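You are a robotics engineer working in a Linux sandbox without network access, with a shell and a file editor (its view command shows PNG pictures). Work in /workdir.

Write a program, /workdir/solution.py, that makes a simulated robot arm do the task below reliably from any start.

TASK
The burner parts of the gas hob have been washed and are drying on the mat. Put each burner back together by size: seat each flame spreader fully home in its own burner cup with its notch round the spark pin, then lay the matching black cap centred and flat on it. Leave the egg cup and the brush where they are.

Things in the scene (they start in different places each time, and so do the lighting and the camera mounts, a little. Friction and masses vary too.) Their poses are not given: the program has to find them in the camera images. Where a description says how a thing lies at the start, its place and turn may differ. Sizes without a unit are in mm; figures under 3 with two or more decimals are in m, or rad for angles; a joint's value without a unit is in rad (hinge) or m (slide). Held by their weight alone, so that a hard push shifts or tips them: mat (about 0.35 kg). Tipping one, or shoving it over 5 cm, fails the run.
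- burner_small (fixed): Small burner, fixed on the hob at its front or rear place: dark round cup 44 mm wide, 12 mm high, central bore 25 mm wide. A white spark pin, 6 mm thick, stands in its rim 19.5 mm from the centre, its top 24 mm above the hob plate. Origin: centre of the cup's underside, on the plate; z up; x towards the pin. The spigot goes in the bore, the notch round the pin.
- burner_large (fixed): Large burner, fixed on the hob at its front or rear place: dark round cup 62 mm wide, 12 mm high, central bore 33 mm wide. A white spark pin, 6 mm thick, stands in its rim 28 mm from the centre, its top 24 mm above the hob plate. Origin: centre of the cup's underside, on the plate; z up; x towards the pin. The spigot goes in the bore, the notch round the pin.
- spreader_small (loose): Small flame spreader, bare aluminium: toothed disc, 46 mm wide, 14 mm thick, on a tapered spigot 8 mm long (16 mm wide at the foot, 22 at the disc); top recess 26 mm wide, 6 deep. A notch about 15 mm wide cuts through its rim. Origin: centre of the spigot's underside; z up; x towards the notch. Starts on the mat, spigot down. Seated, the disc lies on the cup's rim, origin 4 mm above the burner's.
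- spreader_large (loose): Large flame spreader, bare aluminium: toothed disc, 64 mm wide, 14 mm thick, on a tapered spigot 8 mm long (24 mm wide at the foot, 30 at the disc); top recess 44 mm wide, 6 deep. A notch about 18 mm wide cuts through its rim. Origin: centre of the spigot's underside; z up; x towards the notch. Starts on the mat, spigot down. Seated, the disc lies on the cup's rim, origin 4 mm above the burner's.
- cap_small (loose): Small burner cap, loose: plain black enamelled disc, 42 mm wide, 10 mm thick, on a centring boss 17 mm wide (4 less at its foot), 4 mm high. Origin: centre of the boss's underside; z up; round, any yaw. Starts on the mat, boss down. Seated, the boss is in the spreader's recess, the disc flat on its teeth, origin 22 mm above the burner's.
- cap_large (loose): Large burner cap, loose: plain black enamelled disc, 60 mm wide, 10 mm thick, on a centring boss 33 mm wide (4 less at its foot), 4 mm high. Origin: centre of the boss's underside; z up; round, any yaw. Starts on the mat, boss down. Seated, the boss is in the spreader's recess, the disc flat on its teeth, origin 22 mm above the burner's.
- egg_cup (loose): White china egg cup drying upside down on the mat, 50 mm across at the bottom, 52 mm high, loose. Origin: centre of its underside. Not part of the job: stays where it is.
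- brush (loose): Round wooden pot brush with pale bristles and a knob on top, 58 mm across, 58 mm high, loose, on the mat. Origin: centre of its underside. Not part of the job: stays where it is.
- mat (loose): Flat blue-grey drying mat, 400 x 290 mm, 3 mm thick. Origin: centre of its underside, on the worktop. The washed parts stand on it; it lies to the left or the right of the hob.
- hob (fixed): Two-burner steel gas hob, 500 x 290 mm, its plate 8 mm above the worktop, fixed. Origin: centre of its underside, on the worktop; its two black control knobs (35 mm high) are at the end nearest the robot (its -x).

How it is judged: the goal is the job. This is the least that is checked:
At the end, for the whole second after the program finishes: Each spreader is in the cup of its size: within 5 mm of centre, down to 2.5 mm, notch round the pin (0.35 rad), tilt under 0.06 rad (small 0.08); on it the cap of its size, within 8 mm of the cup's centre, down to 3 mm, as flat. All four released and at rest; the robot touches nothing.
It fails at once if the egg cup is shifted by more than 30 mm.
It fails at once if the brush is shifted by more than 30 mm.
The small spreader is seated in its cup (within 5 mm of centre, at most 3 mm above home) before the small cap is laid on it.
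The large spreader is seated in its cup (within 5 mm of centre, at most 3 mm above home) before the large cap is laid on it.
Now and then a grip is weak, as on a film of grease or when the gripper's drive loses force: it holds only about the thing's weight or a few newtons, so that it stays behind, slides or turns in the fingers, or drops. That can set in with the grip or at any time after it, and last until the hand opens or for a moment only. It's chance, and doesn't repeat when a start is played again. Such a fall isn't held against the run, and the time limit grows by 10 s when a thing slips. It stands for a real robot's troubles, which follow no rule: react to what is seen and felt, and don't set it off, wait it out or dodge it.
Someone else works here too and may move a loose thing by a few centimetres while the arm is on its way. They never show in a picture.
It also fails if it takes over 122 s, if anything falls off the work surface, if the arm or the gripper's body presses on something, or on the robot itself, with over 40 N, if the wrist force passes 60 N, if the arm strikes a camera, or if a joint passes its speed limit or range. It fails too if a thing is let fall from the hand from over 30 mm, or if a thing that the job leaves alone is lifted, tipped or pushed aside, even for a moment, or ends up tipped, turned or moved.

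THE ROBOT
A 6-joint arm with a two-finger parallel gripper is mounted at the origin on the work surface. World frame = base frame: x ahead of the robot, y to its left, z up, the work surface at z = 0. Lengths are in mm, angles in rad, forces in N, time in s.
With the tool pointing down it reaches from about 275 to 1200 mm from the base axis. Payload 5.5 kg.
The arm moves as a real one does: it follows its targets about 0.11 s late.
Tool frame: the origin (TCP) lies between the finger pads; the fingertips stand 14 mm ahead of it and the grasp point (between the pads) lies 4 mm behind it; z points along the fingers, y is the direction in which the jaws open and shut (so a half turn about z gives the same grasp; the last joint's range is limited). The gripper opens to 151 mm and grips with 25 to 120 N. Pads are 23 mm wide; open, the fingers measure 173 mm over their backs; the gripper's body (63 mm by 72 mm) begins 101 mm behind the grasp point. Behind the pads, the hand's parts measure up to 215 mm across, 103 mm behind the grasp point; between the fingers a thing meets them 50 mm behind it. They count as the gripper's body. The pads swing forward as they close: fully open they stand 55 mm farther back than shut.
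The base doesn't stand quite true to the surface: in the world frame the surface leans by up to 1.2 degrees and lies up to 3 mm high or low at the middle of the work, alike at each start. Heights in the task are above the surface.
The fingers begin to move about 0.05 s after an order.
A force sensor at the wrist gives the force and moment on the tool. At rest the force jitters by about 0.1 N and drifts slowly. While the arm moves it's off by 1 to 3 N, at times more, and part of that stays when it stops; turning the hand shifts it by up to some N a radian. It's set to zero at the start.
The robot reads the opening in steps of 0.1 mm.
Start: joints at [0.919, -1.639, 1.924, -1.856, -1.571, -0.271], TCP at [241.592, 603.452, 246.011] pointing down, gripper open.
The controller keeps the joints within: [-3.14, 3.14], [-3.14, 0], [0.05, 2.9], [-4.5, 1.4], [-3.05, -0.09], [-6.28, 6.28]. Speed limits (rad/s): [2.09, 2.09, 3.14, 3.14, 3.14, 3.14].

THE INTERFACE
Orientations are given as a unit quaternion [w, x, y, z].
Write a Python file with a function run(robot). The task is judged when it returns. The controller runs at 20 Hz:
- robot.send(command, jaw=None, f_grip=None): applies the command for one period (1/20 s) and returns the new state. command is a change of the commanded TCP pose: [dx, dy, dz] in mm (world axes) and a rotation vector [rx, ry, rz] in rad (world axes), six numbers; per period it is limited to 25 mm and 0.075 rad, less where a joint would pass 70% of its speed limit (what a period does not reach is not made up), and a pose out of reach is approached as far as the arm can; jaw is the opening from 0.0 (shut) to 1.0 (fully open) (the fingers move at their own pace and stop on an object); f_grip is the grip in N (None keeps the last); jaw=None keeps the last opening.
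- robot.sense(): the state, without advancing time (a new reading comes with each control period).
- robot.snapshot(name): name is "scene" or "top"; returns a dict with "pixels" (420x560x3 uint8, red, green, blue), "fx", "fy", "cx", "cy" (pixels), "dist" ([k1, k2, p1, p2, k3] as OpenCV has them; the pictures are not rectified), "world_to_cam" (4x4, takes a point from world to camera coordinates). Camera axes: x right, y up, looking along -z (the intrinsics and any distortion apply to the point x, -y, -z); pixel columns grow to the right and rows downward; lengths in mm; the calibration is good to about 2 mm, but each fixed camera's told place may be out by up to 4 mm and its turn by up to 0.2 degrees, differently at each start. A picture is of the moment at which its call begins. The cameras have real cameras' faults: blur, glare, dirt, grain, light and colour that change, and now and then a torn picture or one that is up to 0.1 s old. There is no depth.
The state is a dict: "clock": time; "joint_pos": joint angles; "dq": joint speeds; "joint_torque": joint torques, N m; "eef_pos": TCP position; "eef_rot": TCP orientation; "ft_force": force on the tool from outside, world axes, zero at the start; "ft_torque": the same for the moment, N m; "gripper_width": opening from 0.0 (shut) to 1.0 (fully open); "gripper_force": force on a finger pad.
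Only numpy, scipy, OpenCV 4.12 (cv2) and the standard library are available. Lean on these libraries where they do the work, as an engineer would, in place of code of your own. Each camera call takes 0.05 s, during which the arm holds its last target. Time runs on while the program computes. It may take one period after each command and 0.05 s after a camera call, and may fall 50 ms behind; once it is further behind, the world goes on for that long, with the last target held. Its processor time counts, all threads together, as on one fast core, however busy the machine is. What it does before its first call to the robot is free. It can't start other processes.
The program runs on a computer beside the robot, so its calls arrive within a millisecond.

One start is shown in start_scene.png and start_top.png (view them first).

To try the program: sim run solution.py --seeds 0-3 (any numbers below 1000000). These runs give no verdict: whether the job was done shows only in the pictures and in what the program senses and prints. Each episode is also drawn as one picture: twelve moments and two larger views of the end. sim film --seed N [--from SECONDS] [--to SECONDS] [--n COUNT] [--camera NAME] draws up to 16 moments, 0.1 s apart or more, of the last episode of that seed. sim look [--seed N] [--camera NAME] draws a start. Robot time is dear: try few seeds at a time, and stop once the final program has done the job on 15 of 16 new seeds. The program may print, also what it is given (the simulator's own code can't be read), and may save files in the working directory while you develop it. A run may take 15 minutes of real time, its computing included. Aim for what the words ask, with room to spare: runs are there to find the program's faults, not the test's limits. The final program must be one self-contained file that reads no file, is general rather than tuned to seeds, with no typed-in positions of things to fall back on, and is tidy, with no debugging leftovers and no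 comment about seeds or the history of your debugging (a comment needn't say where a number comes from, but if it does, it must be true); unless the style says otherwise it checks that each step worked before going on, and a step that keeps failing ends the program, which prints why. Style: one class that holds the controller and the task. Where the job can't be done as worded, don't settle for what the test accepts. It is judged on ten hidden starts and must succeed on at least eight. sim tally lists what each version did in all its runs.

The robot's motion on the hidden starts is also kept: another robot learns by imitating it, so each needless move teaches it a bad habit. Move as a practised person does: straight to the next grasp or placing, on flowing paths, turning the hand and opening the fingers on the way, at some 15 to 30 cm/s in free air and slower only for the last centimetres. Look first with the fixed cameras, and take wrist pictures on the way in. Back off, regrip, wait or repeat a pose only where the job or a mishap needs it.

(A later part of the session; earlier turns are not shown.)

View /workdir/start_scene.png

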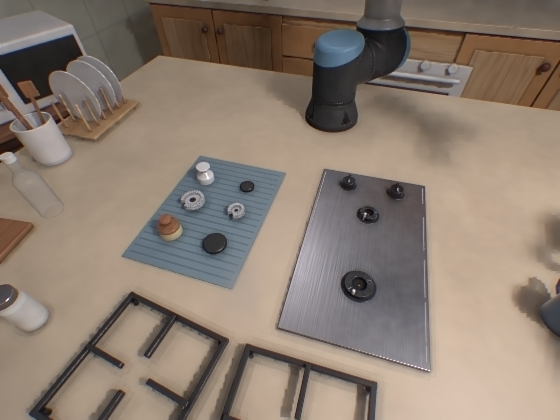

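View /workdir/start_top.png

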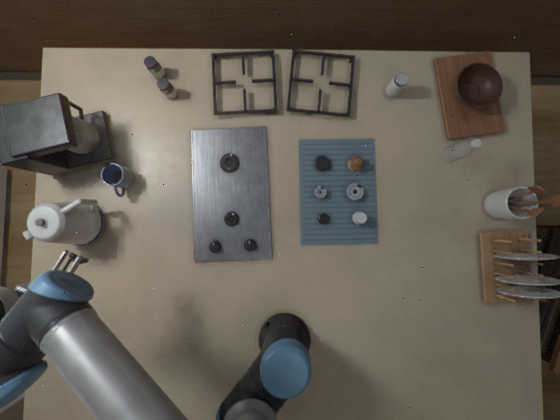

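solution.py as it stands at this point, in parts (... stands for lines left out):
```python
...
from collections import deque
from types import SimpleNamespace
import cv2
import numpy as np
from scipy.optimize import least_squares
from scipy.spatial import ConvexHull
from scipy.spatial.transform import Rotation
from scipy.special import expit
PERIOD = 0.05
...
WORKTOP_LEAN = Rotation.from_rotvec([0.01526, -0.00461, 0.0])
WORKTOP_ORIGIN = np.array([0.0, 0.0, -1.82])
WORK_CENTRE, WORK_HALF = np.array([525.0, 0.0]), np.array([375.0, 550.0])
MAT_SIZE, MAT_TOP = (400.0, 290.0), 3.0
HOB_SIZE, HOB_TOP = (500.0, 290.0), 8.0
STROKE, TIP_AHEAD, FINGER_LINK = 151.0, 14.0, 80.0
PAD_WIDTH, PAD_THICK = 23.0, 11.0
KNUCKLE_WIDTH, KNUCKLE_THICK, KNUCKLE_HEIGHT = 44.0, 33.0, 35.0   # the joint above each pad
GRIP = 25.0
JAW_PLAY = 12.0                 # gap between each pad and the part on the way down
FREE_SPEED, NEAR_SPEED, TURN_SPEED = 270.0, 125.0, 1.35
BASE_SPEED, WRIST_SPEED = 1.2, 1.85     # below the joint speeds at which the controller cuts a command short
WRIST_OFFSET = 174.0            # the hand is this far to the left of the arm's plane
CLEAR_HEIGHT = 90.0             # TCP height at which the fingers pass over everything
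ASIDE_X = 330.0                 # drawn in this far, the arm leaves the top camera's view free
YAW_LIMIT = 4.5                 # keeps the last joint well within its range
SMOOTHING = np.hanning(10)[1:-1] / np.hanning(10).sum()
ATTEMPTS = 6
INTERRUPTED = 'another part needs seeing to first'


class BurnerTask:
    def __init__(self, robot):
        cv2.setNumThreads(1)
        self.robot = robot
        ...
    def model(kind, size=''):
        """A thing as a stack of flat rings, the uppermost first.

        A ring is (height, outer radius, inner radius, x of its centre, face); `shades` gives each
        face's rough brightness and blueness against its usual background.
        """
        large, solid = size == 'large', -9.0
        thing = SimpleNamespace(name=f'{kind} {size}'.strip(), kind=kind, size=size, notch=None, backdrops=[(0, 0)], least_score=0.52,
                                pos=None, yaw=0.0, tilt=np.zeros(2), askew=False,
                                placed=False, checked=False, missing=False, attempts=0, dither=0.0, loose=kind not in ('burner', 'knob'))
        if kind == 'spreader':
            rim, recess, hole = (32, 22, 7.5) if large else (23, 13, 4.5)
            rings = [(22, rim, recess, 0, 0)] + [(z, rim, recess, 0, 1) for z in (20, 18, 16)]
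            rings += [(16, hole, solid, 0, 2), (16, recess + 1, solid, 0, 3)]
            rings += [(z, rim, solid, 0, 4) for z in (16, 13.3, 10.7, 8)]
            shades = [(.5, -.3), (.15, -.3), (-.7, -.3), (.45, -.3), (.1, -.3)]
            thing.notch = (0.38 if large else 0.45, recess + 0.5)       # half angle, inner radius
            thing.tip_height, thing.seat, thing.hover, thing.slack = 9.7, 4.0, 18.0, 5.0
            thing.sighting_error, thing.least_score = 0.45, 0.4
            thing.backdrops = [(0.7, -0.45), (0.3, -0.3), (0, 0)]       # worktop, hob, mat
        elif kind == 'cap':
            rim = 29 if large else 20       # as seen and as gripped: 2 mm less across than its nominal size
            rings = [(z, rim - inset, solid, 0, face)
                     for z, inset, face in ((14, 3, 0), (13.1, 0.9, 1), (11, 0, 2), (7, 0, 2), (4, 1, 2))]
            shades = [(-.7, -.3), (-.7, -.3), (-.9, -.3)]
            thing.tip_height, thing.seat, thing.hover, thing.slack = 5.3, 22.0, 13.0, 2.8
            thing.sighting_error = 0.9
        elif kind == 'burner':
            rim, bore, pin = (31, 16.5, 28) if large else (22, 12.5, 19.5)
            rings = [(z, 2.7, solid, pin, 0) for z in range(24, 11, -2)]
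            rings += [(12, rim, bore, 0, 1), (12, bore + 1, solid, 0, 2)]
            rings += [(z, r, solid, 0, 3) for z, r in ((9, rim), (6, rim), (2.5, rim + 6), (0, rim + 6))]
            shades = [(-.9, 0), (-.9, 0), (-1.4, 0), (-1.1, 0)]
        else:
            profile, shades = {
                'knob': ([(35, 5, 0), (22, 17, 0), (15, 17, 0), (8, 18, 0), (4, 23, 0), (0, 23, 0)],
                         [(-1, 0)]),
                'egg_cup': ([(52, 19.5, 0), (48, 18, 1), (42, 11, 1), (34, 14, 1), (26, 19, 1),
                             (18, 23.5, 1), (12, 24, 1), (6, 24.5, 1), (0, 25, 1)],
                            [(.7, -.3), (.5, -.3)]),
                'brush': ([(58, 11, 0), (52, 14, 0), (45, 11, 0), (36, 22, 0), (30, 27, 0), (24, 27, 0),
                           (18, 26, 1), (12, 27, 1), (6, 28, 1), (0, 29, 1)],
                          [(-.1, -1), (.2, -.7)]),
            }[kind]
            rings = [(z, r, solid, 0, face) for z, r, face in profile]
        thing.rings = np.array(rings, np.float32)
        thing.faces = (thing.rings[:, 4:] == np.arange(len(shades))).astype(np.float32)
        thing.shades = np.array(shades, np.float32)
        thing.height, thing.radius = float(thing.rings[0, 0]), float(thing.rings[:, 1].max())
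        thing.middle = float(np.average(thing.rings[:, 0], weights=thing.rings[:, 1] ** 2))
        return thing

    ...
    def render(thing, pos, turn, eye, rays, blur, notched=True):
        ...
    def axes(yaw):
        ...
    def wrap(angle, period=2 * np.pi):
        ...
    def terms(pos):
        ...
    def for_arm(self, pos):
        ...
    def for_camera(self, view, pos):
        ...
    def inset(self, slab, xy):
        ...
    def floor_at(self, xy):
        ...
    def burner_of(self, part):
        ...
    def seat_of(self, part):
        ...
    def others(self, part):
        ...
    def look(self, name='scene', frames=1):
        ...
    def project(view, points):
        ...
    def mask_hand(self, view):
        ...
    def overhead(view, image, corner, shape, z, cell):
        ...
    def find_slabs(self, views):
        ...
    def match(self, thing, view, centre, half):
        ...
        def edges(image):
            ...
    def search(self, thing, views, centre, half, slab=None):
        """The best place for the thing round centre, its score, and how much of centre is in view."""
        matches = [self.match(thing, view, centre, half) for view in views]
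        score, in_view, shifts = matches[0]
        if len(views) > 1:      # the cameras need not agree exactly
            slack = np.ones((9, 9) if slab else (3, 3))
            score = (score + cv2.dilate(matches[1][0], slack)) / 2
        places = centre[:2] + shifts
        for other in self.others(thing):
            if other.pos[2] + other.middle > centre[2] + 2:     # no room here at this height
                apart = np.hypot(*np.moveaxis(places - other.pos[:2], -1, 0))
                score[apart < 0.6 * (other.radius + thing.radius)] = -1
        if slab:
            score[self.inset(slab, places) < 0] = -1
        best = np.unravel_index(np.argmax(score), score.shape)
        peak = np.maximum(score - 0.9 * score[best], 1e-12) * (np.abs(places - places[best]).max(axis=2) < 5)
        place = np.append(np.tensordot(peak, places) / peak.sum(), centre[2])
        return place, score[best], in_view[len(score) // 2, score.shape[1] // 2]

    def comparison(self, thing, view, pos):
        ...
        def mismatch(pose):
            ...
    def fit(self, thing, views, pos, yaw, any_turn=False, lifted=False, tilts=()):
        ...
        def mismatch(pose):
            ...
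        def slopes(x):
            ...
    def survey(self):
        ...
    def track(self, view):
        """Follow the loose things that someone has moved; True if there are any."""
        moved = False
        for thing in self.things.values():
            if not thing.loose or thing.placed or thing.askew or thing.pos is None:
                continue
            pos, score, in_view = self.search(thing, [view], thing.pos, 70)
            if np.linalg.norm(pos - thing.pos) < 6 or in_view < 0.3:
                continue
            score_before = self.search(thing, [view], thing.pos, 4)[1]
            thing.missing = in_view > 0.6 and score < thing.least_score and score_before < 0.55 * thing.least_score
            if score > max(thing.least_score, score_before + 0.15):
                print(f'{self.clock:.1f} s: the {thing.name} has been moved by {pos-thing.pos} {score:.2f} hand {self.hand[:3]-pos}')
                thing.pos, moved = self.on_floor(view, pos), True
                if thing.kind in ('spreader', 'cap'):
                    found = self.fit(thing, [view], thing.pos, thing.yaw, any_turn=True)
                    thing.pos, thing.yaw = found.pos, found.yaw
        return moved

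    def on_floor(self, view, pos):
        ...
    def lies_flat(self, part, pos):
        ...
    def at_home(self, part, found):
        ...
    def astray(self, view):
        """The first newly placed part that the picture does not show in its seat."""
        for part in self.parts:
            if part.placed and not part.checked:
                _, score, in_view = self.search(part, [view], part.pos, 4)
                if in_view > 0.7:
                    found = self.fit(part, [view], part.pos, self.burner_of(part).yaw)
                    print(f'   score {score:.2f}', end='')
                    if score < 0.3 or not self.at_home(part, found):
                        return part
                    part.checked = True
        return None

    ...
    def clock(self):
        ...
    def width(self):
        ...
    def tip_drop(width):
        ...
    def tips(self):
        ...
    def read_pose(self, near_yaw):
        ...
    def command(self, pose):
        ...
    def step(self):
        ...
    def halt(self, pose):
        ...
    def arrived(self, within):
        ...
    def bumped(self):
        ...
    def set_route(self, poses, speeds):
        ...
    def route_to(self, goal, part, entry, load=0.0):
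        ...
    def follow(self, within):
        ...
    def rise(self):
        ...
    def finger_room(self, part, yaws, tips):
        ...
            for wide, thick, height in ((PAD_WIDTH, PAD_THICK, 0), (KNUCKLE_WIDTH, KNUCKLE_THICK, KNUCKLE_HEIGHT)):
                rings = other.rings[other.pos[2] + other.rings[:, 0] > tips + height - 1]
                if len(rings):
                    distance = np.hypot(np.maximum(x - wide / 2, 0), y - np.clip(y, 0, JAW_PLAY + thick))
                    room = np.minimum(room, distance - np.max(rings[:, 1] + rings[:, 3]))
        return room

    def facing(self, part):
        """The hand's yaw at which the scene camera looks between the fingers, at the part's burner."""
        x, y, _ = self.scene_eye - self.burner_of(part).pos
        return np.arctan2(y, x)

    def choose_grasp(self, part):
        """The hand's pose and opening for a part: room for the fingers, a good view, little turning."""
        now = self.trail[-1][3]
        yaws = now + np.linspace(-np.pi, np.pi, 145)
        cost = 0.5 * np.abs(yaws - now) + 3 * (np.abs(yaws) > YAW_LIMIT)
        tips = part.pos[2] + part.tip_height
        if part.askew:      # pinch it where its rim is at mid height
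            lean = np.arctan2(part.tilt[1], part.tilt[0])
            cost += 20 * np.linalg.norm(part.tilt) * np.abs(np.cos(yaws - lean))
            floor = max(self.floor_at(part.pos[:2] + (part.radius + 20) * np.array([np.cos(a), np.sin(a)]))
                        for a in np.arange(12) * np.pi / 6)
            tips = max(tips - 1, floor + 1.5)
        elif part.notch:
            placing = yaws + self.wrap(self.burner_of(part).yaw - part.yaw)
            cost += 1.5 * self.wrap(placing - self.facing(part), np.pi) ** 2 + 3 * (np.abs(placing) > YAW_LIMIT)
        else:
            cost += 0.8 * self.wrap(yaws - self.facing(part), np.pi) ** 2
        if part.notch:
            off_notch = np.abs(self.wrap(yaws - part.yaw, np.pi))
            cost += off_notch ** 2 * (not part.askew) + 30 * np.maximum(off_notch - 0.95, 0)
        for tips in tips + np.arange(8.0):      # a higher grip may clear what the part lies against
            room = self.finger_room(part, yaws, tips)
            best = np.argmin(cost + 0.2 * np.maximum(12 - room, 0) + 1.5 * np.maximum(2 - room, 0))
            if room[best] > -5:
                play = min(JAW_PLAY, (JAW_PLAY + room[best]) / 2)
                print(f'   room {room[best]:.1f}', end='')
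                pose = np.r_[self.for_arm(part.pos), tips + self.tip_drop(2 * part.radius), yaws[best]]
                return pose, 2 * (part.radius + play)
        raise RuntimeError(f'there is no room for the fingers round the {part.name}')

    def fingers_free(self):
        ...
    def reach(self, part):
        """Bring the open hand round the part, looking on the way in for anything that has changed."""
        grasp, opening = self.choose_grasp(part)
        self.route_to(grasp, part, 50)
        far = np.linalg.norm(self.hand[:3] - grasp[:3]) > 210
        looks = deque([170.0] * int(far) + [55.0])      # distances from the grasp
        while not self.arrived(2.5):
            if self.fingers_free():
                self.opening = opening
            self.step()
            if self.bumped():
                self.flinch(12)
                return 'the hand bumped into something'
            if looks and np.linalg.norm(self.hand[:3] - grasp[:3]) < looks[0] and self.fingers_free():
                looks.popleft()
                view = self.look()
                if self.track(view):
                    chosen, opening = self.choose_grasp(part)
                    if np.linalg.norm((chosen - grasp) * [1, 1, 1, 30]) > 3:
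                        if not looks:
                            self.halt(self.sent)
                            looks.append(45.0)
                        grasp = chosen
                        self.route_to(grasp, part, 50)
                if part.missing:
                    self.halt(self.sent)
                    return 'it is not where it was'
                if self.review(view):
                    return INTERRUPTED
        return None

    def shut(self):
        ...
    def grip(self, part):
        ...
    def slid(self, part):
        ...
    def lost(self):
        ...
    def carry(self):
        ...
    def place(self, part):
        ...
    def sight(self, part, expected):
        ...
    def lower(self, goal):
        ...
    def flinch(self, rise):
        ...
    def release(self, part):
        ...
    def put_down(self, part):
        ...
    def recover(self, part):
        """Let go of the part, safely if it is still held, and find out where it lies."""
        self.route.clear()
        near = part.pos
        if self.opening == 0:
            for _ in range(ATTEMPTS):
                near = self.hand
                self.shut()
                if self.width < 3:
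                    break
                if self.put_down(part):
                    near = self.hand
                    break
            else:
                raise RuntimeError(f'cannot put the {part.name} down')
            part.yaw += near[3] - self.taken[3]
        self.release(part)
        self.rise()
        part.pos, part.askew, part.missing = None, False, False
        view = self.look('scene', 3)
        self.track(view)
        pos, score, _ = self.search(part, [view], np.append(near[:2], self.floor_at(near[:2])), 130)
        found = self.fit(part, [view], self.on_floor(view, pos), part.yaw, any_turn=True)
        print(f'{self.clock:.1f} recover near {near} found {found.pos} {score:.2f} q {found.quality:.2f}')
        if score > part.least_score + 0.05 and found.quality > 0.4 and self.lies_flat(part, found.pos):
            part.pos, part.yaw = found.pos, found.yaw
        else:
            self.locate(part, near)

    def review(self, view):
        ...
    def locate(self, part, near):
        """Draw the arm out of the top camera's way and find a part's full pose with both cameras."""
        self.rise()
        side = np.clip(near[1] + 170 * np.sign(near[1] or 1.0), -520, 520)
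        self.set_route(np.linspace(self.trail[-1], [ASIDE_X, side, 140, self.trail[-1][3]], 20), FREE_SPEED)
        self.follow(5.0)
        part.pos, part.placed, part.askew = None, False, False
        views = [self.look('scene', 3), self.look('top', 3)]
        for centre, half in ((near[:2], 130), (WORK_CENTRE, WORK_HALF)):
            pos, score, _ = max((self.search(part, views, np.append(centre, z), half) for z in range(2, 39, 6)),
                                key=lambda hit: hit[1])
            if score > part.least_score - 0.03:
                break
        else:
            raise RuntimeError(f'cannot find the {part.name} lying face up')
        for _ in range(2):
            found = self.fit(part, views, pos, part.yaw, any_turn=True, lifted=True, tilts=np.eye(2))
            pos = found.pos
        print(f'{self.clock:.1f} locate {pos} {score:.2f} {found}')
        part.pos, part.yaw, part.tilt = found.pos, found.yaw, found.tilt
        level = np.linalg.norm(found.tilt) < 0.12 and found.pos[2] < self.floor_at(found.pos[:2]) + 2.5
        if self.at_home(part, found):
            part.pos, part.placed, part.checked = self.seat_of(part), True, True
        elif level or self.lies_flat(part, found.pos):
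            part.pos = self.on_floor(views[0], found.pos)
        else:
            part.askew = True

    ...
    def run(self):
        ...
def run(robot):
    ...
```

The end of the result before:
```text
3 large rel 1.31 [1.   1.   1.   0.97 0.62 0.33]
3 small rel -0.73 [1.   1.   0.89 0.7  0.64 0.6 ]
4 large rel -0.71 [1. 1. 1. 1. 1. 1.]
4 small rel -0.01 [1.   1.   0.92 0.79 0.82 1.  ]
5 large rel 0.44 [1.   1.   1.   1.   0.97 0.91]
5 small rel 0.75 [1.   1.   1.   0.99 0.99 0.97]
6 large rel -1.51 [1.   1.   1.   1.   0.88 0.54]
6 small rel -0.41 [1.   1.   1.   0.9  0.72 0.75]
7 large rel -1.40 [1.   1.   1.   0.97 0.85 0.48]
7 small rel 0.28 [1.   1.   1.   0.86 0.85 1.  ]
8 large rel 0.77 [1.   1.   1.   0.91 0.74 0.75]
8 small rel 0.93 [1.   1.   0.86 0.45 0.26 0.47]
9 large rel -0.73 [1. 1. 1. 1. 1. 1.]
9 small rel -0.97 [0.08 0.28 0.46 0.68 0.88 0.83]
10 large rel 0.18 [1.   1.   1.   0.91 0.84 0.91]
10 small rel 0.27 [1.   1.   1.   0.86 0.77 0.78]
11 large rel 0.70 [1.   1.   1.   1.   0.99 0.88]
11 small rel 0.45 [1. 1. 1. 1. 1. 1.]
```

```bash
cd /workdir; python3 - <<'E'
s=open('solution.py').read()
def rep(a,b):
    global s
    assert s.count(a)==1,(s.count(a),a)
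    s=s.replace(a,b)
def between(a,b,new):
    global s
    i=s.index(a); j=s.index(b,i); s=s[:i]+new+s[j:]
rep("(.15, -.3), (-.7, -.3), (.45, -.3)","(.15, -.3), (-2.5, -.3), (.45, -.3)")
rep("thing.sighting_error, thing.least_score = 0.45, 0.4","thing.sighting_error = 0.45")
rep(" least_score=0.52,","")
s=s.replace("thing.least_score","GOOD_MATCH").replace("part.least_score","GOOD_MATCH")
rep("ATTEMPTS = 6\n","GOOD_MATCH = 0.52               # edge score above which a thing counts as found\nATTEMPTS = 6\n")
rep("in_view[len(score) // 2, score.shape[1] // 2]","in_view[best]")
rep("its score, and how much of centre is in view","its score, and how much of it is in view")
between("            if np.linalg.norm(pos - thing.pos) < 6 or in_view < 0.3:","                print(f'{self.clock:.1f} s: the {thing.name} has been moved",'''            _, old_score, old_in_view = self.search(thing, [view], thing.pos, 4)
            elsewhere = (np.linalg.norm(pos - thing.pos) > 6 and in_view > 0.5
                         and score > max(GOOD_MATCH, old_score + 0.15))
            thing.missing = not elsewhere and old_in_view > 0.6 and old_score < 0.7 * GOOD_MATCH
            if elsewhere:
''')
rep("""        looks = deque([170.0] * int(far) + [55.0])      # distances from the grasp
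""","""        finger_in_front = abs(self.wrap(grasp[3] - self.facing(part.pos), np.pi)) > 0.85
        looks = deque([170.0] * int(far) + [100.0 if finger_in_front else 58.0])    # distances from the grasp
""")
rep('''    def facing(self, part):
        """The hand's yaw at which the scene camera looks between the fingers, at the part's burner."""
        x, y, _ = self.scene_eye - self.burner_of(part).pos
''','''    def facing(self, pos):
        """The hand's yaw at which, in this place, the scene camera looks between the fingers."""
        x, y, _ = self.scene_eye - pos
''')
s=s.replace("self.facing(part)","self.facing(self.seat_of(part))")
rep("if score < 0.3 or not self.at_home","if score < 0.7 * GOOD_MATCH or not self.at_home")
rep("            if score > GOOD_MATCH - 0.03:\n                break\n        else:\n","            if score > GOOD_MATCH + 0.08:\n                break\n        if score < GOOD_MATCH:\n")
open('solution.py','w').write(s)
E
cat solution.py
```

```text
"""Put the two burners of a gas hob back together: flame spreaders first, then caps.

Lengths are in mm.  All poses are in the worktop's frame (z = 0 on the worktop).  Things are
located by fitting rendered models to the pictures, and their places are kept as the scene
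camera sees them.  Each part is sighted by that same camera once more just above its burner,
so the camera's mounting error drops out of the placing.
"""
from collections import deque
from types import SimpleNamespace

import cv2
import numpy as np
from scipy.optimize import least_squares
from scipy.spatial import ConvexHull
from scipy.spatial.transform import Rotation
from scipy.special import expit

PERIOD = 0.05

# How the worktop lies in the robot's base frame, measured by touching it with the fingertips.
WORKTOP_LEAN = Rotation.from_rotvec([0.01526, -0.00461, 0.0])
WORKTOP_ORIGIN = np.array([0.0, 0.0, -1.82])
WORK_CENTRE, WORK_HALF = np.array([525.0, 0.0]), np.array([375.0, 550.0])

MAT_SIZE, MAT_TOP = (400.0, 290.0), 3.0
HOB_SIZE, HOB_TOP = (500.0, 290.0), 8.0

STROKE, TIP_AHEAD, FINGER_LINK = 151.0, 14.0, 80.0
PAD_WIDTH, PAD_THICK = 23.0, 11.0
KNUCKLE_WIDTH, KNUCKLE_THICK, KNUCKLE_HEIGHT = 44.0, 33.0, 35.0   # the joint above each pad
GRIP = 25.0
JAW_PLAY = 12.0                 # gap between each pad and the part on the way down

FREE_SPEED, NEAR_SPEED, TURN_SPEED = 270.0, 125.0, 1.35
BASE_SPEED, WRIST_SPEED = 1.2, 1.85     # below the joint speeds at which the controller cuts a command short
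WRIST_OFFSET = 174.0            # the hand is this far to the left of the arm's plane
CLEAR_HEIGHT = 90.0             # TCP height at which the fingers pass over everything
ASIDE_X = 330.0                 # drawn in this far, the arm leaves the top camera's view free
YAW_LIMIT = 4.5                 # keeps the last joint well within its range
SMOOTHING = np.hanning(10)[1:-1] / np.hanning(10).sum()
GOOD_MATCH = 0.52               # edge score above which a thing counts as found
ATTEMPTS = 6
INTERRUPTED = 'another part needs seeing to first'


class BurnerTask:
    def __init__(self, robot):
        cv2.setNumThreads(1)
        self.robot = robot
        self.things = {}
        for size in ('large', 'small'):
            for kind in ('burner', 'spreader', 'cap'):
                self.things[f'{kind}_{size}'] = self.model(kind, size)
        for name in ('egg_cup', 'brush'):
            self.things[name] = self.model(name)
        for side in ('left', 'right'):
            self.things[f'knob_{side}'] = self.model('knob', side)
        self.parts = [self.things[f'{kind}_{size}'] for kind in ('spreader', 'cap') for size in ('large', 'small')]
        self.mat = self.hob = self.scene_eye = None
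        self.top_bias = np.zeros((3, 2))        # top camera's places minus the scene camera's
        self.offset = np.zeros((3, 2))          # the arm's places minus the scene camera's
        self.offset_cov = np.diag(np.repeat([2.8, 1.0, 1.0], 2) ** 2)

        self.state = robot.sense()
        self.hand = self.sent = self.taken = self.read_pose(0.0)
        self.sent_turn = Rotation.from_quat(self.state['eef_rot'], scalar_first=True)
        self.recent = deque([self.hand] * 3, maxlen=3)
        self.forces = deque([self.state['ft_force']] * 4, maxlen=4)
        self.free_force = self.state['ft_force']    # follows the force sensor's drift
        self.trail = deque([self.hand] * len(SMOOTHING), maxlen=len(SMOOTHING))
        self.route = deque()
        self.waited = 0                             # periods since the route ended
        self.opening = self.gripped = STROKE

    # ------------------------------------------------------------------ models of the things

    @staticmethod
    def model(kind, size=''):
        """A thing as a stack of flat rings, the uppermost first.

        A ring is (height, outer radius, inner radius, x of its centre, face); `shades` gives each
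        face's rough brightness and blueness against its usual background.
        """
        large, solid = size == 'large', -9.0
        thing = SimpleNamespace(name=f'{kind} {size}'.strip(), kind=kind, size=size, notch=None, backdrops=[(0, 0)],
                                pos=None, yaw=0.0, tilt=np.zeros(2), askew=False,
                                placed=False, checked=False, missing=False, attempts=0, dither=0.0, loose=kind not in ('burner', 'knob'))
        if kind == 'spreader':
            rim, recess, hole = (32, 22, 7.5) if large else (23, 13, 4.5)
            rings = [(22, rim, recess, 0, 0)] + [(z, rim, recess, 0, 1) for z in (20, 18, 16)]
            rings += [(16, hole, solid, 0, 2), (16, recess + 1, solid, 0, 3)]
            rings += [(z, rim, solid, 0, 4) for z in (16, 13.3, 10.7, 8)]
            shades = [(.5, -.3), (.15, -.3), (-2.5, -.3), (.45, -.3), (.1, -.3)]
            thing.notch = (0.38 if large else 0.45, recess + 0.5)       # half angle, inner radius
            thing.tip_height, thing.seat, thing.hover, thing.slack = 9.7, 4.0, 18.0, 5.0
            thing.sighting_error = 0.45
            thing.backdrops = [(0.7, -0.45), (0.3, -0.3), (0, 0)]       # worktop, hob, mat
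        elif kind == 'cap':
            rim = 29 if large else 20       # as seen and as gripped: 2 mm less across than its nominal size
            rings = [(z, rim - inset, solid, 0, face)
                     for z, inset, face in ((14, 3, 0), (13.1, 0.9, 1), (11, 0, 2), (7, 0, 2), (4, 1, 2))]
            shades = [(-.7, -.3), (-.7, -.3), (-.9, -.3)]
            thing.tip_height, thing.seat, thing.hover, thing.slack = 5.3, 22.0, 13.0, 2.8
            thing.sighting_error = 0.9
        elif kind == 'burner':
            rim, bore, pin = (31, 16.5, 28) if large else (22, 12.5, 19.5)
            rings = [(z, 2.7, solid, pin, 0) for z in range(24, 11, -2)]
            rings += [(12, rim, bore, 0, 1), (12, bore + 1, solid, 0, 2)]
            rings += [(z, r, solid, 0, 3) for z, r in ((9, rim), (6, rim), (2.5, rim + 6), (0, rim + 6))]
            shades = [(-.9, 0), (-.9, 0), (-1.4, 0), (-1.1, 0)]
        else:
            profile, shades = {
                'knob': ([(35, 5, 0), (22, 17, 0), (15, 17, 0), (8, 18, 0), (4, 23, 0), (0, 23, 0)],
                         [(-1, 0)]),
                'egg_cup': ([(52, 19.5, 0), (48, 18, 1), (42, 11, 1), (34, 14, 1), (26, 19, 1),
                             (18, 23.5, 1), (12, 24, 1), (6, 24.5, 1), (0, 25, 1)],
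                            [(.7, -.3), (.5, -.3)]),
                'brush': ([(58, 11, 0), (52, 14, 0), (45, 11, 0), (36, 22, 0), (30, 27, 0), (24, 27, 0),
                           (18, 26, 1), (12, 27, 1), (6, 28, 1), (0, 29, 1)],
                          [(-.1, -1), (.2, -.7)]),
            }[kind]
            rings = [(z, r, solid, 0, face) for z, r, face in profile]
        thing.rings = np.array(rings, np.float32)
        thing.faces = (thing.rings[:, 4:] == np.arange(len(shades))).astype(np.float32)
        thing.shades = np.array(shades, np.float32)
        thing.height, thing.radius = float(thing.rings[0, 0]), float(thing.rings[:, 1].max())
        thing.middle = float(np.average(thing.rings[:, 0], weights=thing.rings[:, 1] ** 2))
        return thing

    @staticmethod
    def render(thing, pos, turn, eye, rays, blur, notched=True):
        """The share that each of the thing's faces has in each ray from the eye."""
        eye = ((eye - pos) @ turn).astype(np.float32)
        rays = rays @ turn.astype(np.float32)
        z, outer, inner, centre, _ = thing.rings.T[:, :, None]
        along = (z - eye[2]) / rays[:, 2]
        x, y = eye[0] + along * rays[:, 0] - centre, eye[1] + along * rays[:, 1]
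        r = np.sqrt(x * x + y * y)
        inside = np.minimum(outer - r, r - inner)
        if thing.notch and notched:
            angle, root = thing.notch
            flank = np.abs(y) * float(np.cos(angle)) - x * float(np.sin(angle))
            inside = np.minimum(inside, np.maximum(flank, root - r))
        covered = np.maximum.accumulate(expit(inside / np.float32(blur)), axis=0)
        return np.diff(covered, axis=0, prepend=np.float32(0)).T @ thing.faces

    @staticmethod
    def axes(yaw):
        """Rows: the level x and y axes of something turned by yaw."""
        return np.array([[np.cos(yaw), np.sin(yaw)], [-np.sin(yaw), np.cos(yaw)]])

    @staticmethod
    def wrap(angle, period=2 * np.pi):
        return (angle + period / 2) % period - period / 2

    @staticmethod
    def terms(pos):
        """Terms of a correction that varies linearly over the worktop."""
        return np.array([1.0, *(pos[:2] - WORK_CENTRE) / 300.0])

    def for_arm(self, pos):
        """The arm's x and y of a place seen by the scene camera."""
        return pos[:2] + self.terms(pos) @ self.offset

    def for_camera(self, view, pos):
        """Where this view's camera sees a place seen by the scene camera."""
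        return pos + np.append(self.terms(pos) @ self.top_bias, 0.0) * (view.name == 'top')

    def inset(self, slab, xy):
        """How far inside the outline of the mat or the hob a point lies."""
        return np.min(slab.half - np.abs((xy - slab.centre) @ self.axes(slab.yaw).T), axis=-1)

    def floor_at(self, xy):
        return next((slab.top for slab in (self.hob, self.mat) if self.inset(slab, xy) > 0), 0.0)

    def burner_of(self, part):
        return self.things[f'burner_{part.size}']

    def seat_of(self, part):
        return self.burner_of(part).pos + [0, 0, part.seat]

    def others(self, part):
        return [t for t in self.things.values() if t is not part and t.pos is not None]

    # ------------------------------------------------------------------ vision

    def look(self, name='scene', frames=1):
        """An undistorted picture as brightness and blueness, with the hand masked out."""
        shots = [self.robot.snapshot(name) for _ in range(frames)]
        shot = shots[0]
        pixels = shot['pixels']
        if frames == 3:     # the median rejects a torn picture
            a, b, c = (s['pixels'] for s in shots)
            pixels = np.maximum(np.minimum(a, b), np.minimum(np.maximum(a, b), c))
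        lens = np.array([[shot['fx'], 0, shot['cx']], [0, shot['fy'], shot['cy']], [0, 0, 1]])
        if name == 'top':
            median = cv2.medianBlur(pixels, 3)
            red, green, blue = cv2.split(pixels.astype(np.int16) - median)
            hot = np.abs(red - green) + np.abs(blue - green) > 45
            pixels = np.where(hot[..., None], median, pixels)
        image = cv2.transform(cv2.sqrt(pixels + np.float32(8)), np.array([[1 / 3] * 3, [-1.5, 0, 1.5]]))
        if np.any(shot['dist']):
            image = cv2.undistort(image, lens, np.asarray(shot['dist'], float))
        else:
            image = cv2.GaussianBlur(image, None, 0.55)
        pose = np.diag([1.0, -1.0, -1.0]) @ shot['world_to_cam'][:3]
        matrix = lens @ np.c_[pose[:, :3] @ WORKTOP_LEAN.as_matrix(), pose @ np.append(WORKTOP_ORIGIN, 1)]
        back = np.linalg.inv(matrix[:, :3])
        view = SimpleNamespace(name=name, image=image, matrix=matrix, back=back, focal=shot['fx'],
                               eye=-back @ matrix[:, 3], clear=np.ones(image.shape[:2], np.uint8))
        self.mask_hand(view)
        return view

    @staticmethod
    def project(view, points):
        q = points @ view.matrix[:, :3].T + view.matrix[:, 3]
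        return q[..., :2] / q[..., 2:]

    def mask_hand(self, view):
        """Clear view.clear wherever the hand is, or was when a late picture was taken."""
        gap, tip = self.width / 2, -self.tip_drop(self.width)
        pieces = [      # one half of the hand; each piece spans sections (half width in x, y from, y to, z)
            [(12, gap, gap + PAD_THICK, tip), (12, gap, gap + PAD_THICK + 3, tip + 36)],
            [(14, gap + 3, gap + KNUCKLE_THICK, tip + 38), (14, gap + 3, gap + KNUCKLE_THICK, tip + 62), (14, 4, 40, 104)],
            [(22, gap + 12, gap + KNUCKLE_THICK, tip + 48), (22, gap + 12, gap + KNUCKLE_THICK, tip + 66), (22, 15, 42, 122)],
            [(22, 0, 42, 105), (32, 0, 47, 135), (32, 0, 47, 215)],
            [(52, 0, 52, 215), (55, 0, 55, 400)]]
        for sections in pieces:
            for side in (-1, 1):
                corners = np.array([(sign * x, side * y, z) for x, y0, y1, z in sections
                                    for sign in (-1, 1) for y in (y0, y1)])
                points = [np.c_[corners[:, :2] @ self.axes(hand[3]) + hand[:2] - self.terms(hand) @ self.offset,
                                corners[:, 2] + hand[2]] for hand in self.recent]
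                outline = cv2.convexHull(np.round(self.project(view, np.vstack(points))).astype(np.int32))
                cv2.fillConvexPoly(view.clear, outline, 0)

    @staticmethod
    def overhead(view, image, corner, shape, z, cell):
        """The image resampled on a level grid at height z, indexed [x, y]."""
        grid = np.array([[0, cell, corner[0]], [cell, 0, corner[1]], [0, 0, z], [0, 0, 1]])
        return cv2.warpPerspective(image, view.matrix @ grid, (int(shape[1]), int(shape[0])),
                                   flags=cv2.INTER_LINEAR | cv2.WARP_INVERSE_MAP, borderMode=cv2.BORDER_REPLICATE)

    def find_slabs(self, views):
        """The mat and the hob: the worktop is yellow, the hob grey and the mat blue."""
        cell, corner = 4.0, WORK_CENTRE - WORK_HALF
        plans = [self.overhead(v, v.image, corner, 2 * WORK_HALF / cell, 5.0, cell) for v in views]
        blue = cv2.medianBlur(np.mean([p[..., 1] / p[..., 0] for p in plans], axis=0), 5)
        worktop, mat = np.percentile(blue, [25, 94])
        blue = (blue - worktop) / (mat - worktop)
        slabs = []
        for size, top, low, high in ((MAT_SIZE, MAT_TOP, 0.76, 2.0), (HOB_SIZE, HOB_TOP, 0.28, 0.76)):
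            mask = cv2.morphologyEx(cv2.inRange(blue, low, high), cv2.MORPH_OPEN, np.ones((5, 5)))
            _, labels, stats, _ = cv2.connectedComponentsWithStats(mask)
            if len(stats) < 2:
                raise RuntimeError('the mat and the hob are not both in view')
            cells = np.argwhere(labels == 1 + np.argmax(stats[1:, cv2.CC_STAT_AREA]))
            centre, sides, degrees = cv2.minAreaRect((cells * cell + corner).astype(np.float32))
            yaw = np.radians(degrees) + np.pi / 2 * (sides[1] > sides[0])
            slabs.append(SimpleNamespace(centre=np.array(centre), yaw=self.wrap(yaw, np.pi),
                                         half=np.array(size) / 2, top=top))
        self.mat, self.hob = slabs

    def match(self, thing, view, centre, half):
        """How well the picture's edges match the thing's (0 to 1), on a grid of places round centre."""
        cell, z = 2.0, centre[2] + thing.middle
        centre = self.for_camera(view, centre)
        rim = int((thing.radius + 0.5 * thing.height + 4) / cell)
        span = (np.broadcast_to(half, 2) / cell).astype(int)

        def edges(image):
            return np.dstack([cv2.Sobel(image, cv2.CV_32F, dx, 1 - dx, scale=1 / 8) for dx in (0, 1)])
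< truncated lines 273-608 >
...floor_at(part.pos[:2] + (part.radius + 20) * np.array([np.cos(a), np.sin(a)]))
                        for a in np.arange(12) * np.pi / 6)
            tips = max(tips - 1, floor + 1.5)
        elif part.notch:
            placing = yaws + self.wrap(self.burner_of(part).yaw - part.yaw)
            cost += 1.5 * self.wrap(placing - self.facing(self.seat_of(part)), np.pi) ** 2 + 3 * (np.abs(placing) > YAW_LIMIT)
        else:
            cost += 0.8 * self.wrap(yaws - self.facing(self.seat_of(part)), np.pi) ** 2
        if part.notch:
            off_notch = np.abs(self.wrap(yaws - part.yaw, np.pi))
            cost += off_notch ** 2 * (not part.askew) + 30 * np.maximum(off_notch - 0.95, 0)
        for tips in tips + np.arange(8.0):      # a higher grip may clear what the part lies against
            room = self.finger_room(part, yaws, tips)
            best = np.argmin(cost + 0.2 * np.maximum(12 - room, 0) + 1.5 * np.maximum(2 - room, 0))
            if room[best] > -5:
                play = min(JAW_PLAY, (JAW_PLAY + room[best]) / 2)
                print(f'   room {room[best]:.1f}', end='')
                pose = np.r_[self.for_arm(part.pos), tips + self.tip_drop(2 * part.radius), yaws[best]]
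                return pose, 2 * (part.radius + play)
        raise RuntimeError(f'there is no room for the fingers round the {part.name}')

    def fingers_free(self):
        """Whether the fingertips are above everything near them."""
        return all(self.tips > t.pos[2] + t.height + 4 for t in self.others(None)
                   if np.linalg.norm(self.for_arm(t.pos) - self.hand[:2]) < t.radius + 30)

    def reach(self, part):
        """Bring the open hand round the part, looking on the way in for anything that has changed."""
        grasp, opening = self.choose_grasp(part)
        self.route_to(grasp, part, 50)
        far = np.linalg.norm(self.hand[:3] - grasp[:3]) > 210
        finger_in_front = abs(self.wrap(grasp[3] - self.facing(part.pos), np.pi)) > 0.85
        looks = deque([170.0] * int(far) + [100.0 if finger_in_front else 58.0])    # distances from the grasp
        while not self.arrived(2.5):
            if self.fingers_free():
                self.opening = opening
            self.step()
            if self.bumped():
                self.flinch(12)
                return 'the hand bumped into something'
            if looks and np.linalg.norm(self.hand[:3] - grasp[:3]) < looks[0] and self.fingers_free():
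                looks.popleft()
                view = self.look()
                if self.track(view):
                    chosen, opening = self.choose_grasp(part)
                    if np.linalg.norm((chosen - grasp) * [1, 1, 1, 30]) > 3:
                        if not looks:
                            self.halt(self.sent)
                            looks.append(45.0)
                        grasp = chosen
                        self.route_to(grasp, part, 50)
                if part.missing:
                    self.halt(self.sent)
                    return 'it is not where it was'
                if self.review(view):
                    return INTERRUPTED
        return None

    def shut(self):
        """Close the fingers until they stop."""
        self.opening = 0.0
        for count in range(40):
            before = self.width
            self.step()
            if count > 1 and before - self.width < 0.15:
                break

    def grip(self, part):
        self.shut()
        self.gripped, self.taken = self.width, self.hand
        if not -(6 if part.askew else 2.5) < self.width - 2 * part.radius < (6 if part.askew else 1.5):
            self.release(part)
            return 'the grip missed'
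        return 'it lay askew' if part.askew else None

    def slid(self, part):
        """Whether the fingers have closed a little further on a cap: it hangs lower, by its rounded edge."""
        return part.kind == 'cap' and self.width < self.gripped - 0.35

    def lost(self):
        return self.width < self.gripped - 2.5

    # ------------------------------------------------------------------ placing a part

    def carry(self):
        """Follow the route for as long as the part stays put in the fingers."""
        while not self.arrived(0.7):
            self.step()
            if self.lost():
                return 'it slipped'
            if self.bumped():
                self.flinch(12)
                return 'it bumped into something'
        return None

    def place(self, part):
        """Carry the part over its burner, sight it there, and lower it into its seat."""
        burner, seat, taken = self.burner_of(part), self.seat_of(part), self.taken
        if part.notch:
            yaw = taken[3] + self.wrap(burner.yaw - part.yaw)
        else:
            turned = self.wrap(taken[3] - self.facing(self.seat_of(part)), np.pi)
            yaw = taken[3] + np.clip(turned, -0.4, 0.4) - turned
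        goal = np.r_[self.for_arm(seat), taken[2] + seat[2] - part.pos[2], yaw]
        self.route_to(goal + [0, 0, part.hover, 0], part, 6, part.tip_height)
        for _ in range(3):      # a picture may be a late one, or show that the part needs turning further
            trouble = self.carry()
            if trouble:
                return trouble
            self.step()
            seen = self.sight(part, seat + [0, 0, self.hand[2] - goal[2]])
            if seen:
                turn = self.wrap(burner.yaw - seen.yaw)
                goal[3] += turn
                part.yaw = seen.yaw - (self.hand[3] - self.taken[3])
                if abs(turn) < 0.25:
                    break
                self.set_route([goal + [0, 0, part.hover, 0]], NEAR_SPEED)
        else:
            return 'it has shifted in the fingers'
        goal[:2] = self.hand[:2] + seat[:2] - seen.pos[:2]
        goal[3] += part.dither
        slack = part.slack + 5 * self.slid(part)
        height = self.lower(goal)
        print(f'   seat {height:.2f}')
        if height > slack:
            if self.lost():
                return 'it slipped'
            if part.notch:      # it may have met the pin: next time, come down turned a little
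                part.dither = -part.dither if part.dither > 0 else 0.12
            return 'it did not go home'
        if abs(height) < 1.0:
            self.offset, self.offset_cov = seen.offset, seen.offset_cov
        self.release(part)
        part.pos, part.placed, part.checked = seat, True, False
        return None

    def sight(self, part, expected):
        """The held part's pose as the scene camera sees it, or None if it is not as it was gripped.

        The part is midway between the jaws, and as far along them as when it was taken.  That tests
        the sighting, and gives a Kalman update of the offset between the camera and the arm.
        """
        view, notch = self.look(), self.burner_of(part).yaw
        axes, along_then = self.axes(self.hand[3]), self.axes(self.taken[3])[0]
        found, _, in_view = self.search(part, [view], expected, 12)
        seen = self.fit(part, [view], found if part.notch else expected, notch, any_turn=True)
        leaning = self.fit(part, [view], seen.pos, seen.yaw, tilts=axes[1:])

        error = axes @ (self.for_arm(seen.pos) - self.hand[:2])
        error[0] -= along_then @ (self.for_arm(part.pos) - self.taken[:2])
        rows = np.array([np.kron(self.terms(seen.pos), axis) for axis in axes])
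        rows[0] -= np.kron(self.terms(part.pos), along_then)
        noise = (part.sighting_error / max(in_view, 0.1) + 3 * self.slid(part)) ** 2
        weights = np.linalg.inv(rows @ self.offset_cov @ rows.T + np.diag([0.8, 0.4]) ** 2 + noise * np.eye(2))
        print(f'{self.clock:.1f} sight {part.name} d {(seen.pos-expected)[:2]} err {error} chi {error @ weights @ error:.1f} yaw {seen.yaw - notch:.2f} tilt {leaning.tilt@axes[1]:.2f} q {seen.quality:.2f} {leaning.quality:.2f} view {in_view:.2f}')
        if error @ weights @ error > 18 or seen.quality < 0.12 or np.linalg.norm(leaning.tilt) > 0.28:
            return None
        gain = self.offset_cov @ rows.T @ weights
        seen.offset = self.offset - (gain @ error).reshape(3, 2)
        seen.offset_cov = self.offset_cov - gain @ rows @ self.offset_cov
        seen.pos[:2] -= noise * (weights @ error) @ axes
        return seen

    def lower(self, goal):
        """Lower the held part until it touches, giving way sideways; returns the height above the goal."""
        rest = np.mean(self.forces, axis=0)
        pose, goal = self.sent.copy(), goal.copy()
        for count in range(100):
            force, height = self.state['ft_force'] - rest, self.hand[2] - goal[2]
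            sideways = np.linalg.norm(force[:2])
            guided = sideways > max(1.8, 0.5 * force[2]) and 0.5 < height < 8 and force[2] < 12
            if height < -1.0 or self.lost() or force[2] > 2.0 and not guided:
                break
            if guided:      # the tapered spigot meets the edge of the bore
                print('   guided', height, force)
                goal[:2] += 0.3 * force[:2] / sideways
                pose[2] = self.hand[2] - 0.1
            else:
                left = pose[2] - goal[2]
                pose[2] -= min(0.6 * (count + 1), max(1.1, 0.5 * (left - 9)), max(0.2, 0.3 * left))
            pose[[0, 1, 3]] += 0.5 * (goal - pose)[[0, 1, 3]]
            self.command(pose)
        self.flinch(0.1)
        return height

    def flinch(self, rise):
        """Cancel the motion still under way, and stop a little above the place of contact."""
        touch = self.hand
        self.command(touch + [0, 0, max(rise, 1.5 * (touch[2] - self.sent[2])), 0])
        self.halt(touch + [0, 0, rise, 0])

    def release(self, part):
        self.opening = 2 * (part.radius + JAW_PLAY)
        self.step()

    # ------------------------------------------------------------------ mishaps

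    def put_down(self, part):
        """Stand the part on the nearest free piece of the hob plate, where it settles level; True if done."""
        grid = np.mgrid[-1:1:41j, -1:1:25j].reshape(2, -1).T * (self.hob.half - part.radius - 15)
        spots = self.hob.centre + grid @ self.axes(self.hob.yaw)
        room = np.min([np.linalg.norm(spots - t.pos[:2], axis=1) - t.radius for t in self.others(part)], axis=0)
        cost = np.linalg.norm(spots - self.hand[:2], axis=1) + 10 * np.maximum(part.radius + 40 - room, 0)
        spot = np.append(spots[np.argmin(cost)], HOB_TOP)
        goal = np.r_[self.for_arm(spot), HOB_TOP + part.tip_height + self.tip_drop(self.width), self.sent[3]]
        self.route_to(goal + [0, 0, 16, 0], part, 6, part.tip_height + 15)
        self.gripped = self.width
        if self.carry():
            return False
        return self.lower(goal - [0, 0, 3, 0]) < 15

    def recover(self, part):
        """Let go of the part, safely if it is still held, and find out where it lies."""
        self.route.clear()
        near = part.pos
        if self.opening == 0:
            for _ in range(ATTEMPTS):
                near = self.hand
                self.shut()
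                if self.width < 3:
                    break
                if self.put_down(part):
                    near = self.hand
                    break
            else:
                raise RuntimeError(f'cannot put the {part.name} down')
            part.yaw += near[3] - self.taken[3]
        self.release(part)
        self.rise()
        part.pos, part.askew, part.missing = None, False, False
        view = self.look('scene', 3)
        self.track(view)
        pos, score, _ = self.search(part, [view], np.append(near[:2], self.floor_at(near[:2])), 130)
        found = self.fit(part, [view], self.on_floor(view, pos), part.yaw, any_turn=True)
        print(f'{self.clock:.1f} recover near {near} found {found.pos} {score:.2f} q {found.quality:.2f}')
        if score > GOOD_MATCH + 0.05 and found.quality > 0.4 and self.lies_flat(part, found.pos):
            part.pos, part.yaw = found.pos, found.yaw
        else:
            self.locate(part, near)

    def review(self, view):
        """Take a closer look at a placed part that does not seem seated; True if there is one."""
        part = self.astray(view)
        if part:
            print(f'{self.clock:.1f} s: the {part.name} does not look seated')
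            self.locate(part, part.pos)
        return part is not None

    def locate(self, part, near):
        """Draw the arm out of the top camera's way and find a part's full pose with both cameras."""
        self.rise()
        side = np.clip(near[1] + 170 * np.sign(near[1] or 1.0), -520, 520)
        self.set_route(np.linspace(self.trail[-1], [ASIDE_X, side, 140, self.trail[-1][3]], 20), FREE_SPEED)
        self.follow(5.0)
        part.pos, part.placed, part.askew = None, False, False
        views = [self.look('scene', 3), self.look('top', 3)]
        for centre, half in ((near[:2], 130), (WORK_CENTRE, WORK_HALF)):
            pos, score, _ = max((self.search(part, views, np.append(centre, z), half) for z in range(2, 39, 6)),
                                key=lambda hit: hit[1])
            if score > GOOD_MATCH + 0.08:
                break
        if score < GOOD_MATCH:
            raise RuntimeError(f'cannot find the {part.name} lying face up')
        for _ in range(2):
            found = self.fit(part, views, pos, part.yaw, any_turn=True, lifted=True, tilts=np.eye(2))
            pos = found.pos
        print(f'{self.clock:.1f} locate {pos} {score:.2f} {found}')
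        part.pos, part.yaw, part.tilt = found.pos, found.yaw, found.tilt
        level = np.linalg.norm(found.tilt) < 0.12 and found.pos[2] < self.floor_at(found.pos[:2]) + 2.5
        if self.at_home(part, found):
            part.pos, part.placed, part.checked = self.seat_of(part), True, True
        elif level or self.lies_flat(part, found.pos):
            part.pos = self.on_floor(views[0], found.pos)
        else:
            part.askew = True

    # ------------------------------------------------------------------ the task

    def run(self):
        try:
            self.survey()
            while part := next((part for part in self.parts if not part.placed), None):
                part.attempts += 1
                if part.attempts > ATTEMPTS:
                    raise RuntimeError(f'the {part.name} is not seated after {ATTEMPTS} attempts')
                trouble = self.reach(part) or self.grip(part) or self.place(part)
                if trouble and trouble != INTERRUPTED:
                    print(f'{self.clock:.1f} s: {part.name}: {trouble}')
                    self.recover(part)
                if all(part.placed for part in self.parts):
                    self.rise()
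                    self.review(self.look())
            print('Both burners are back together.')
        except RuntimeError as error:
            print(f'Stopped: {error}')
            self.rise()


def run(robot):
    BurnerTask(robot).run()
```

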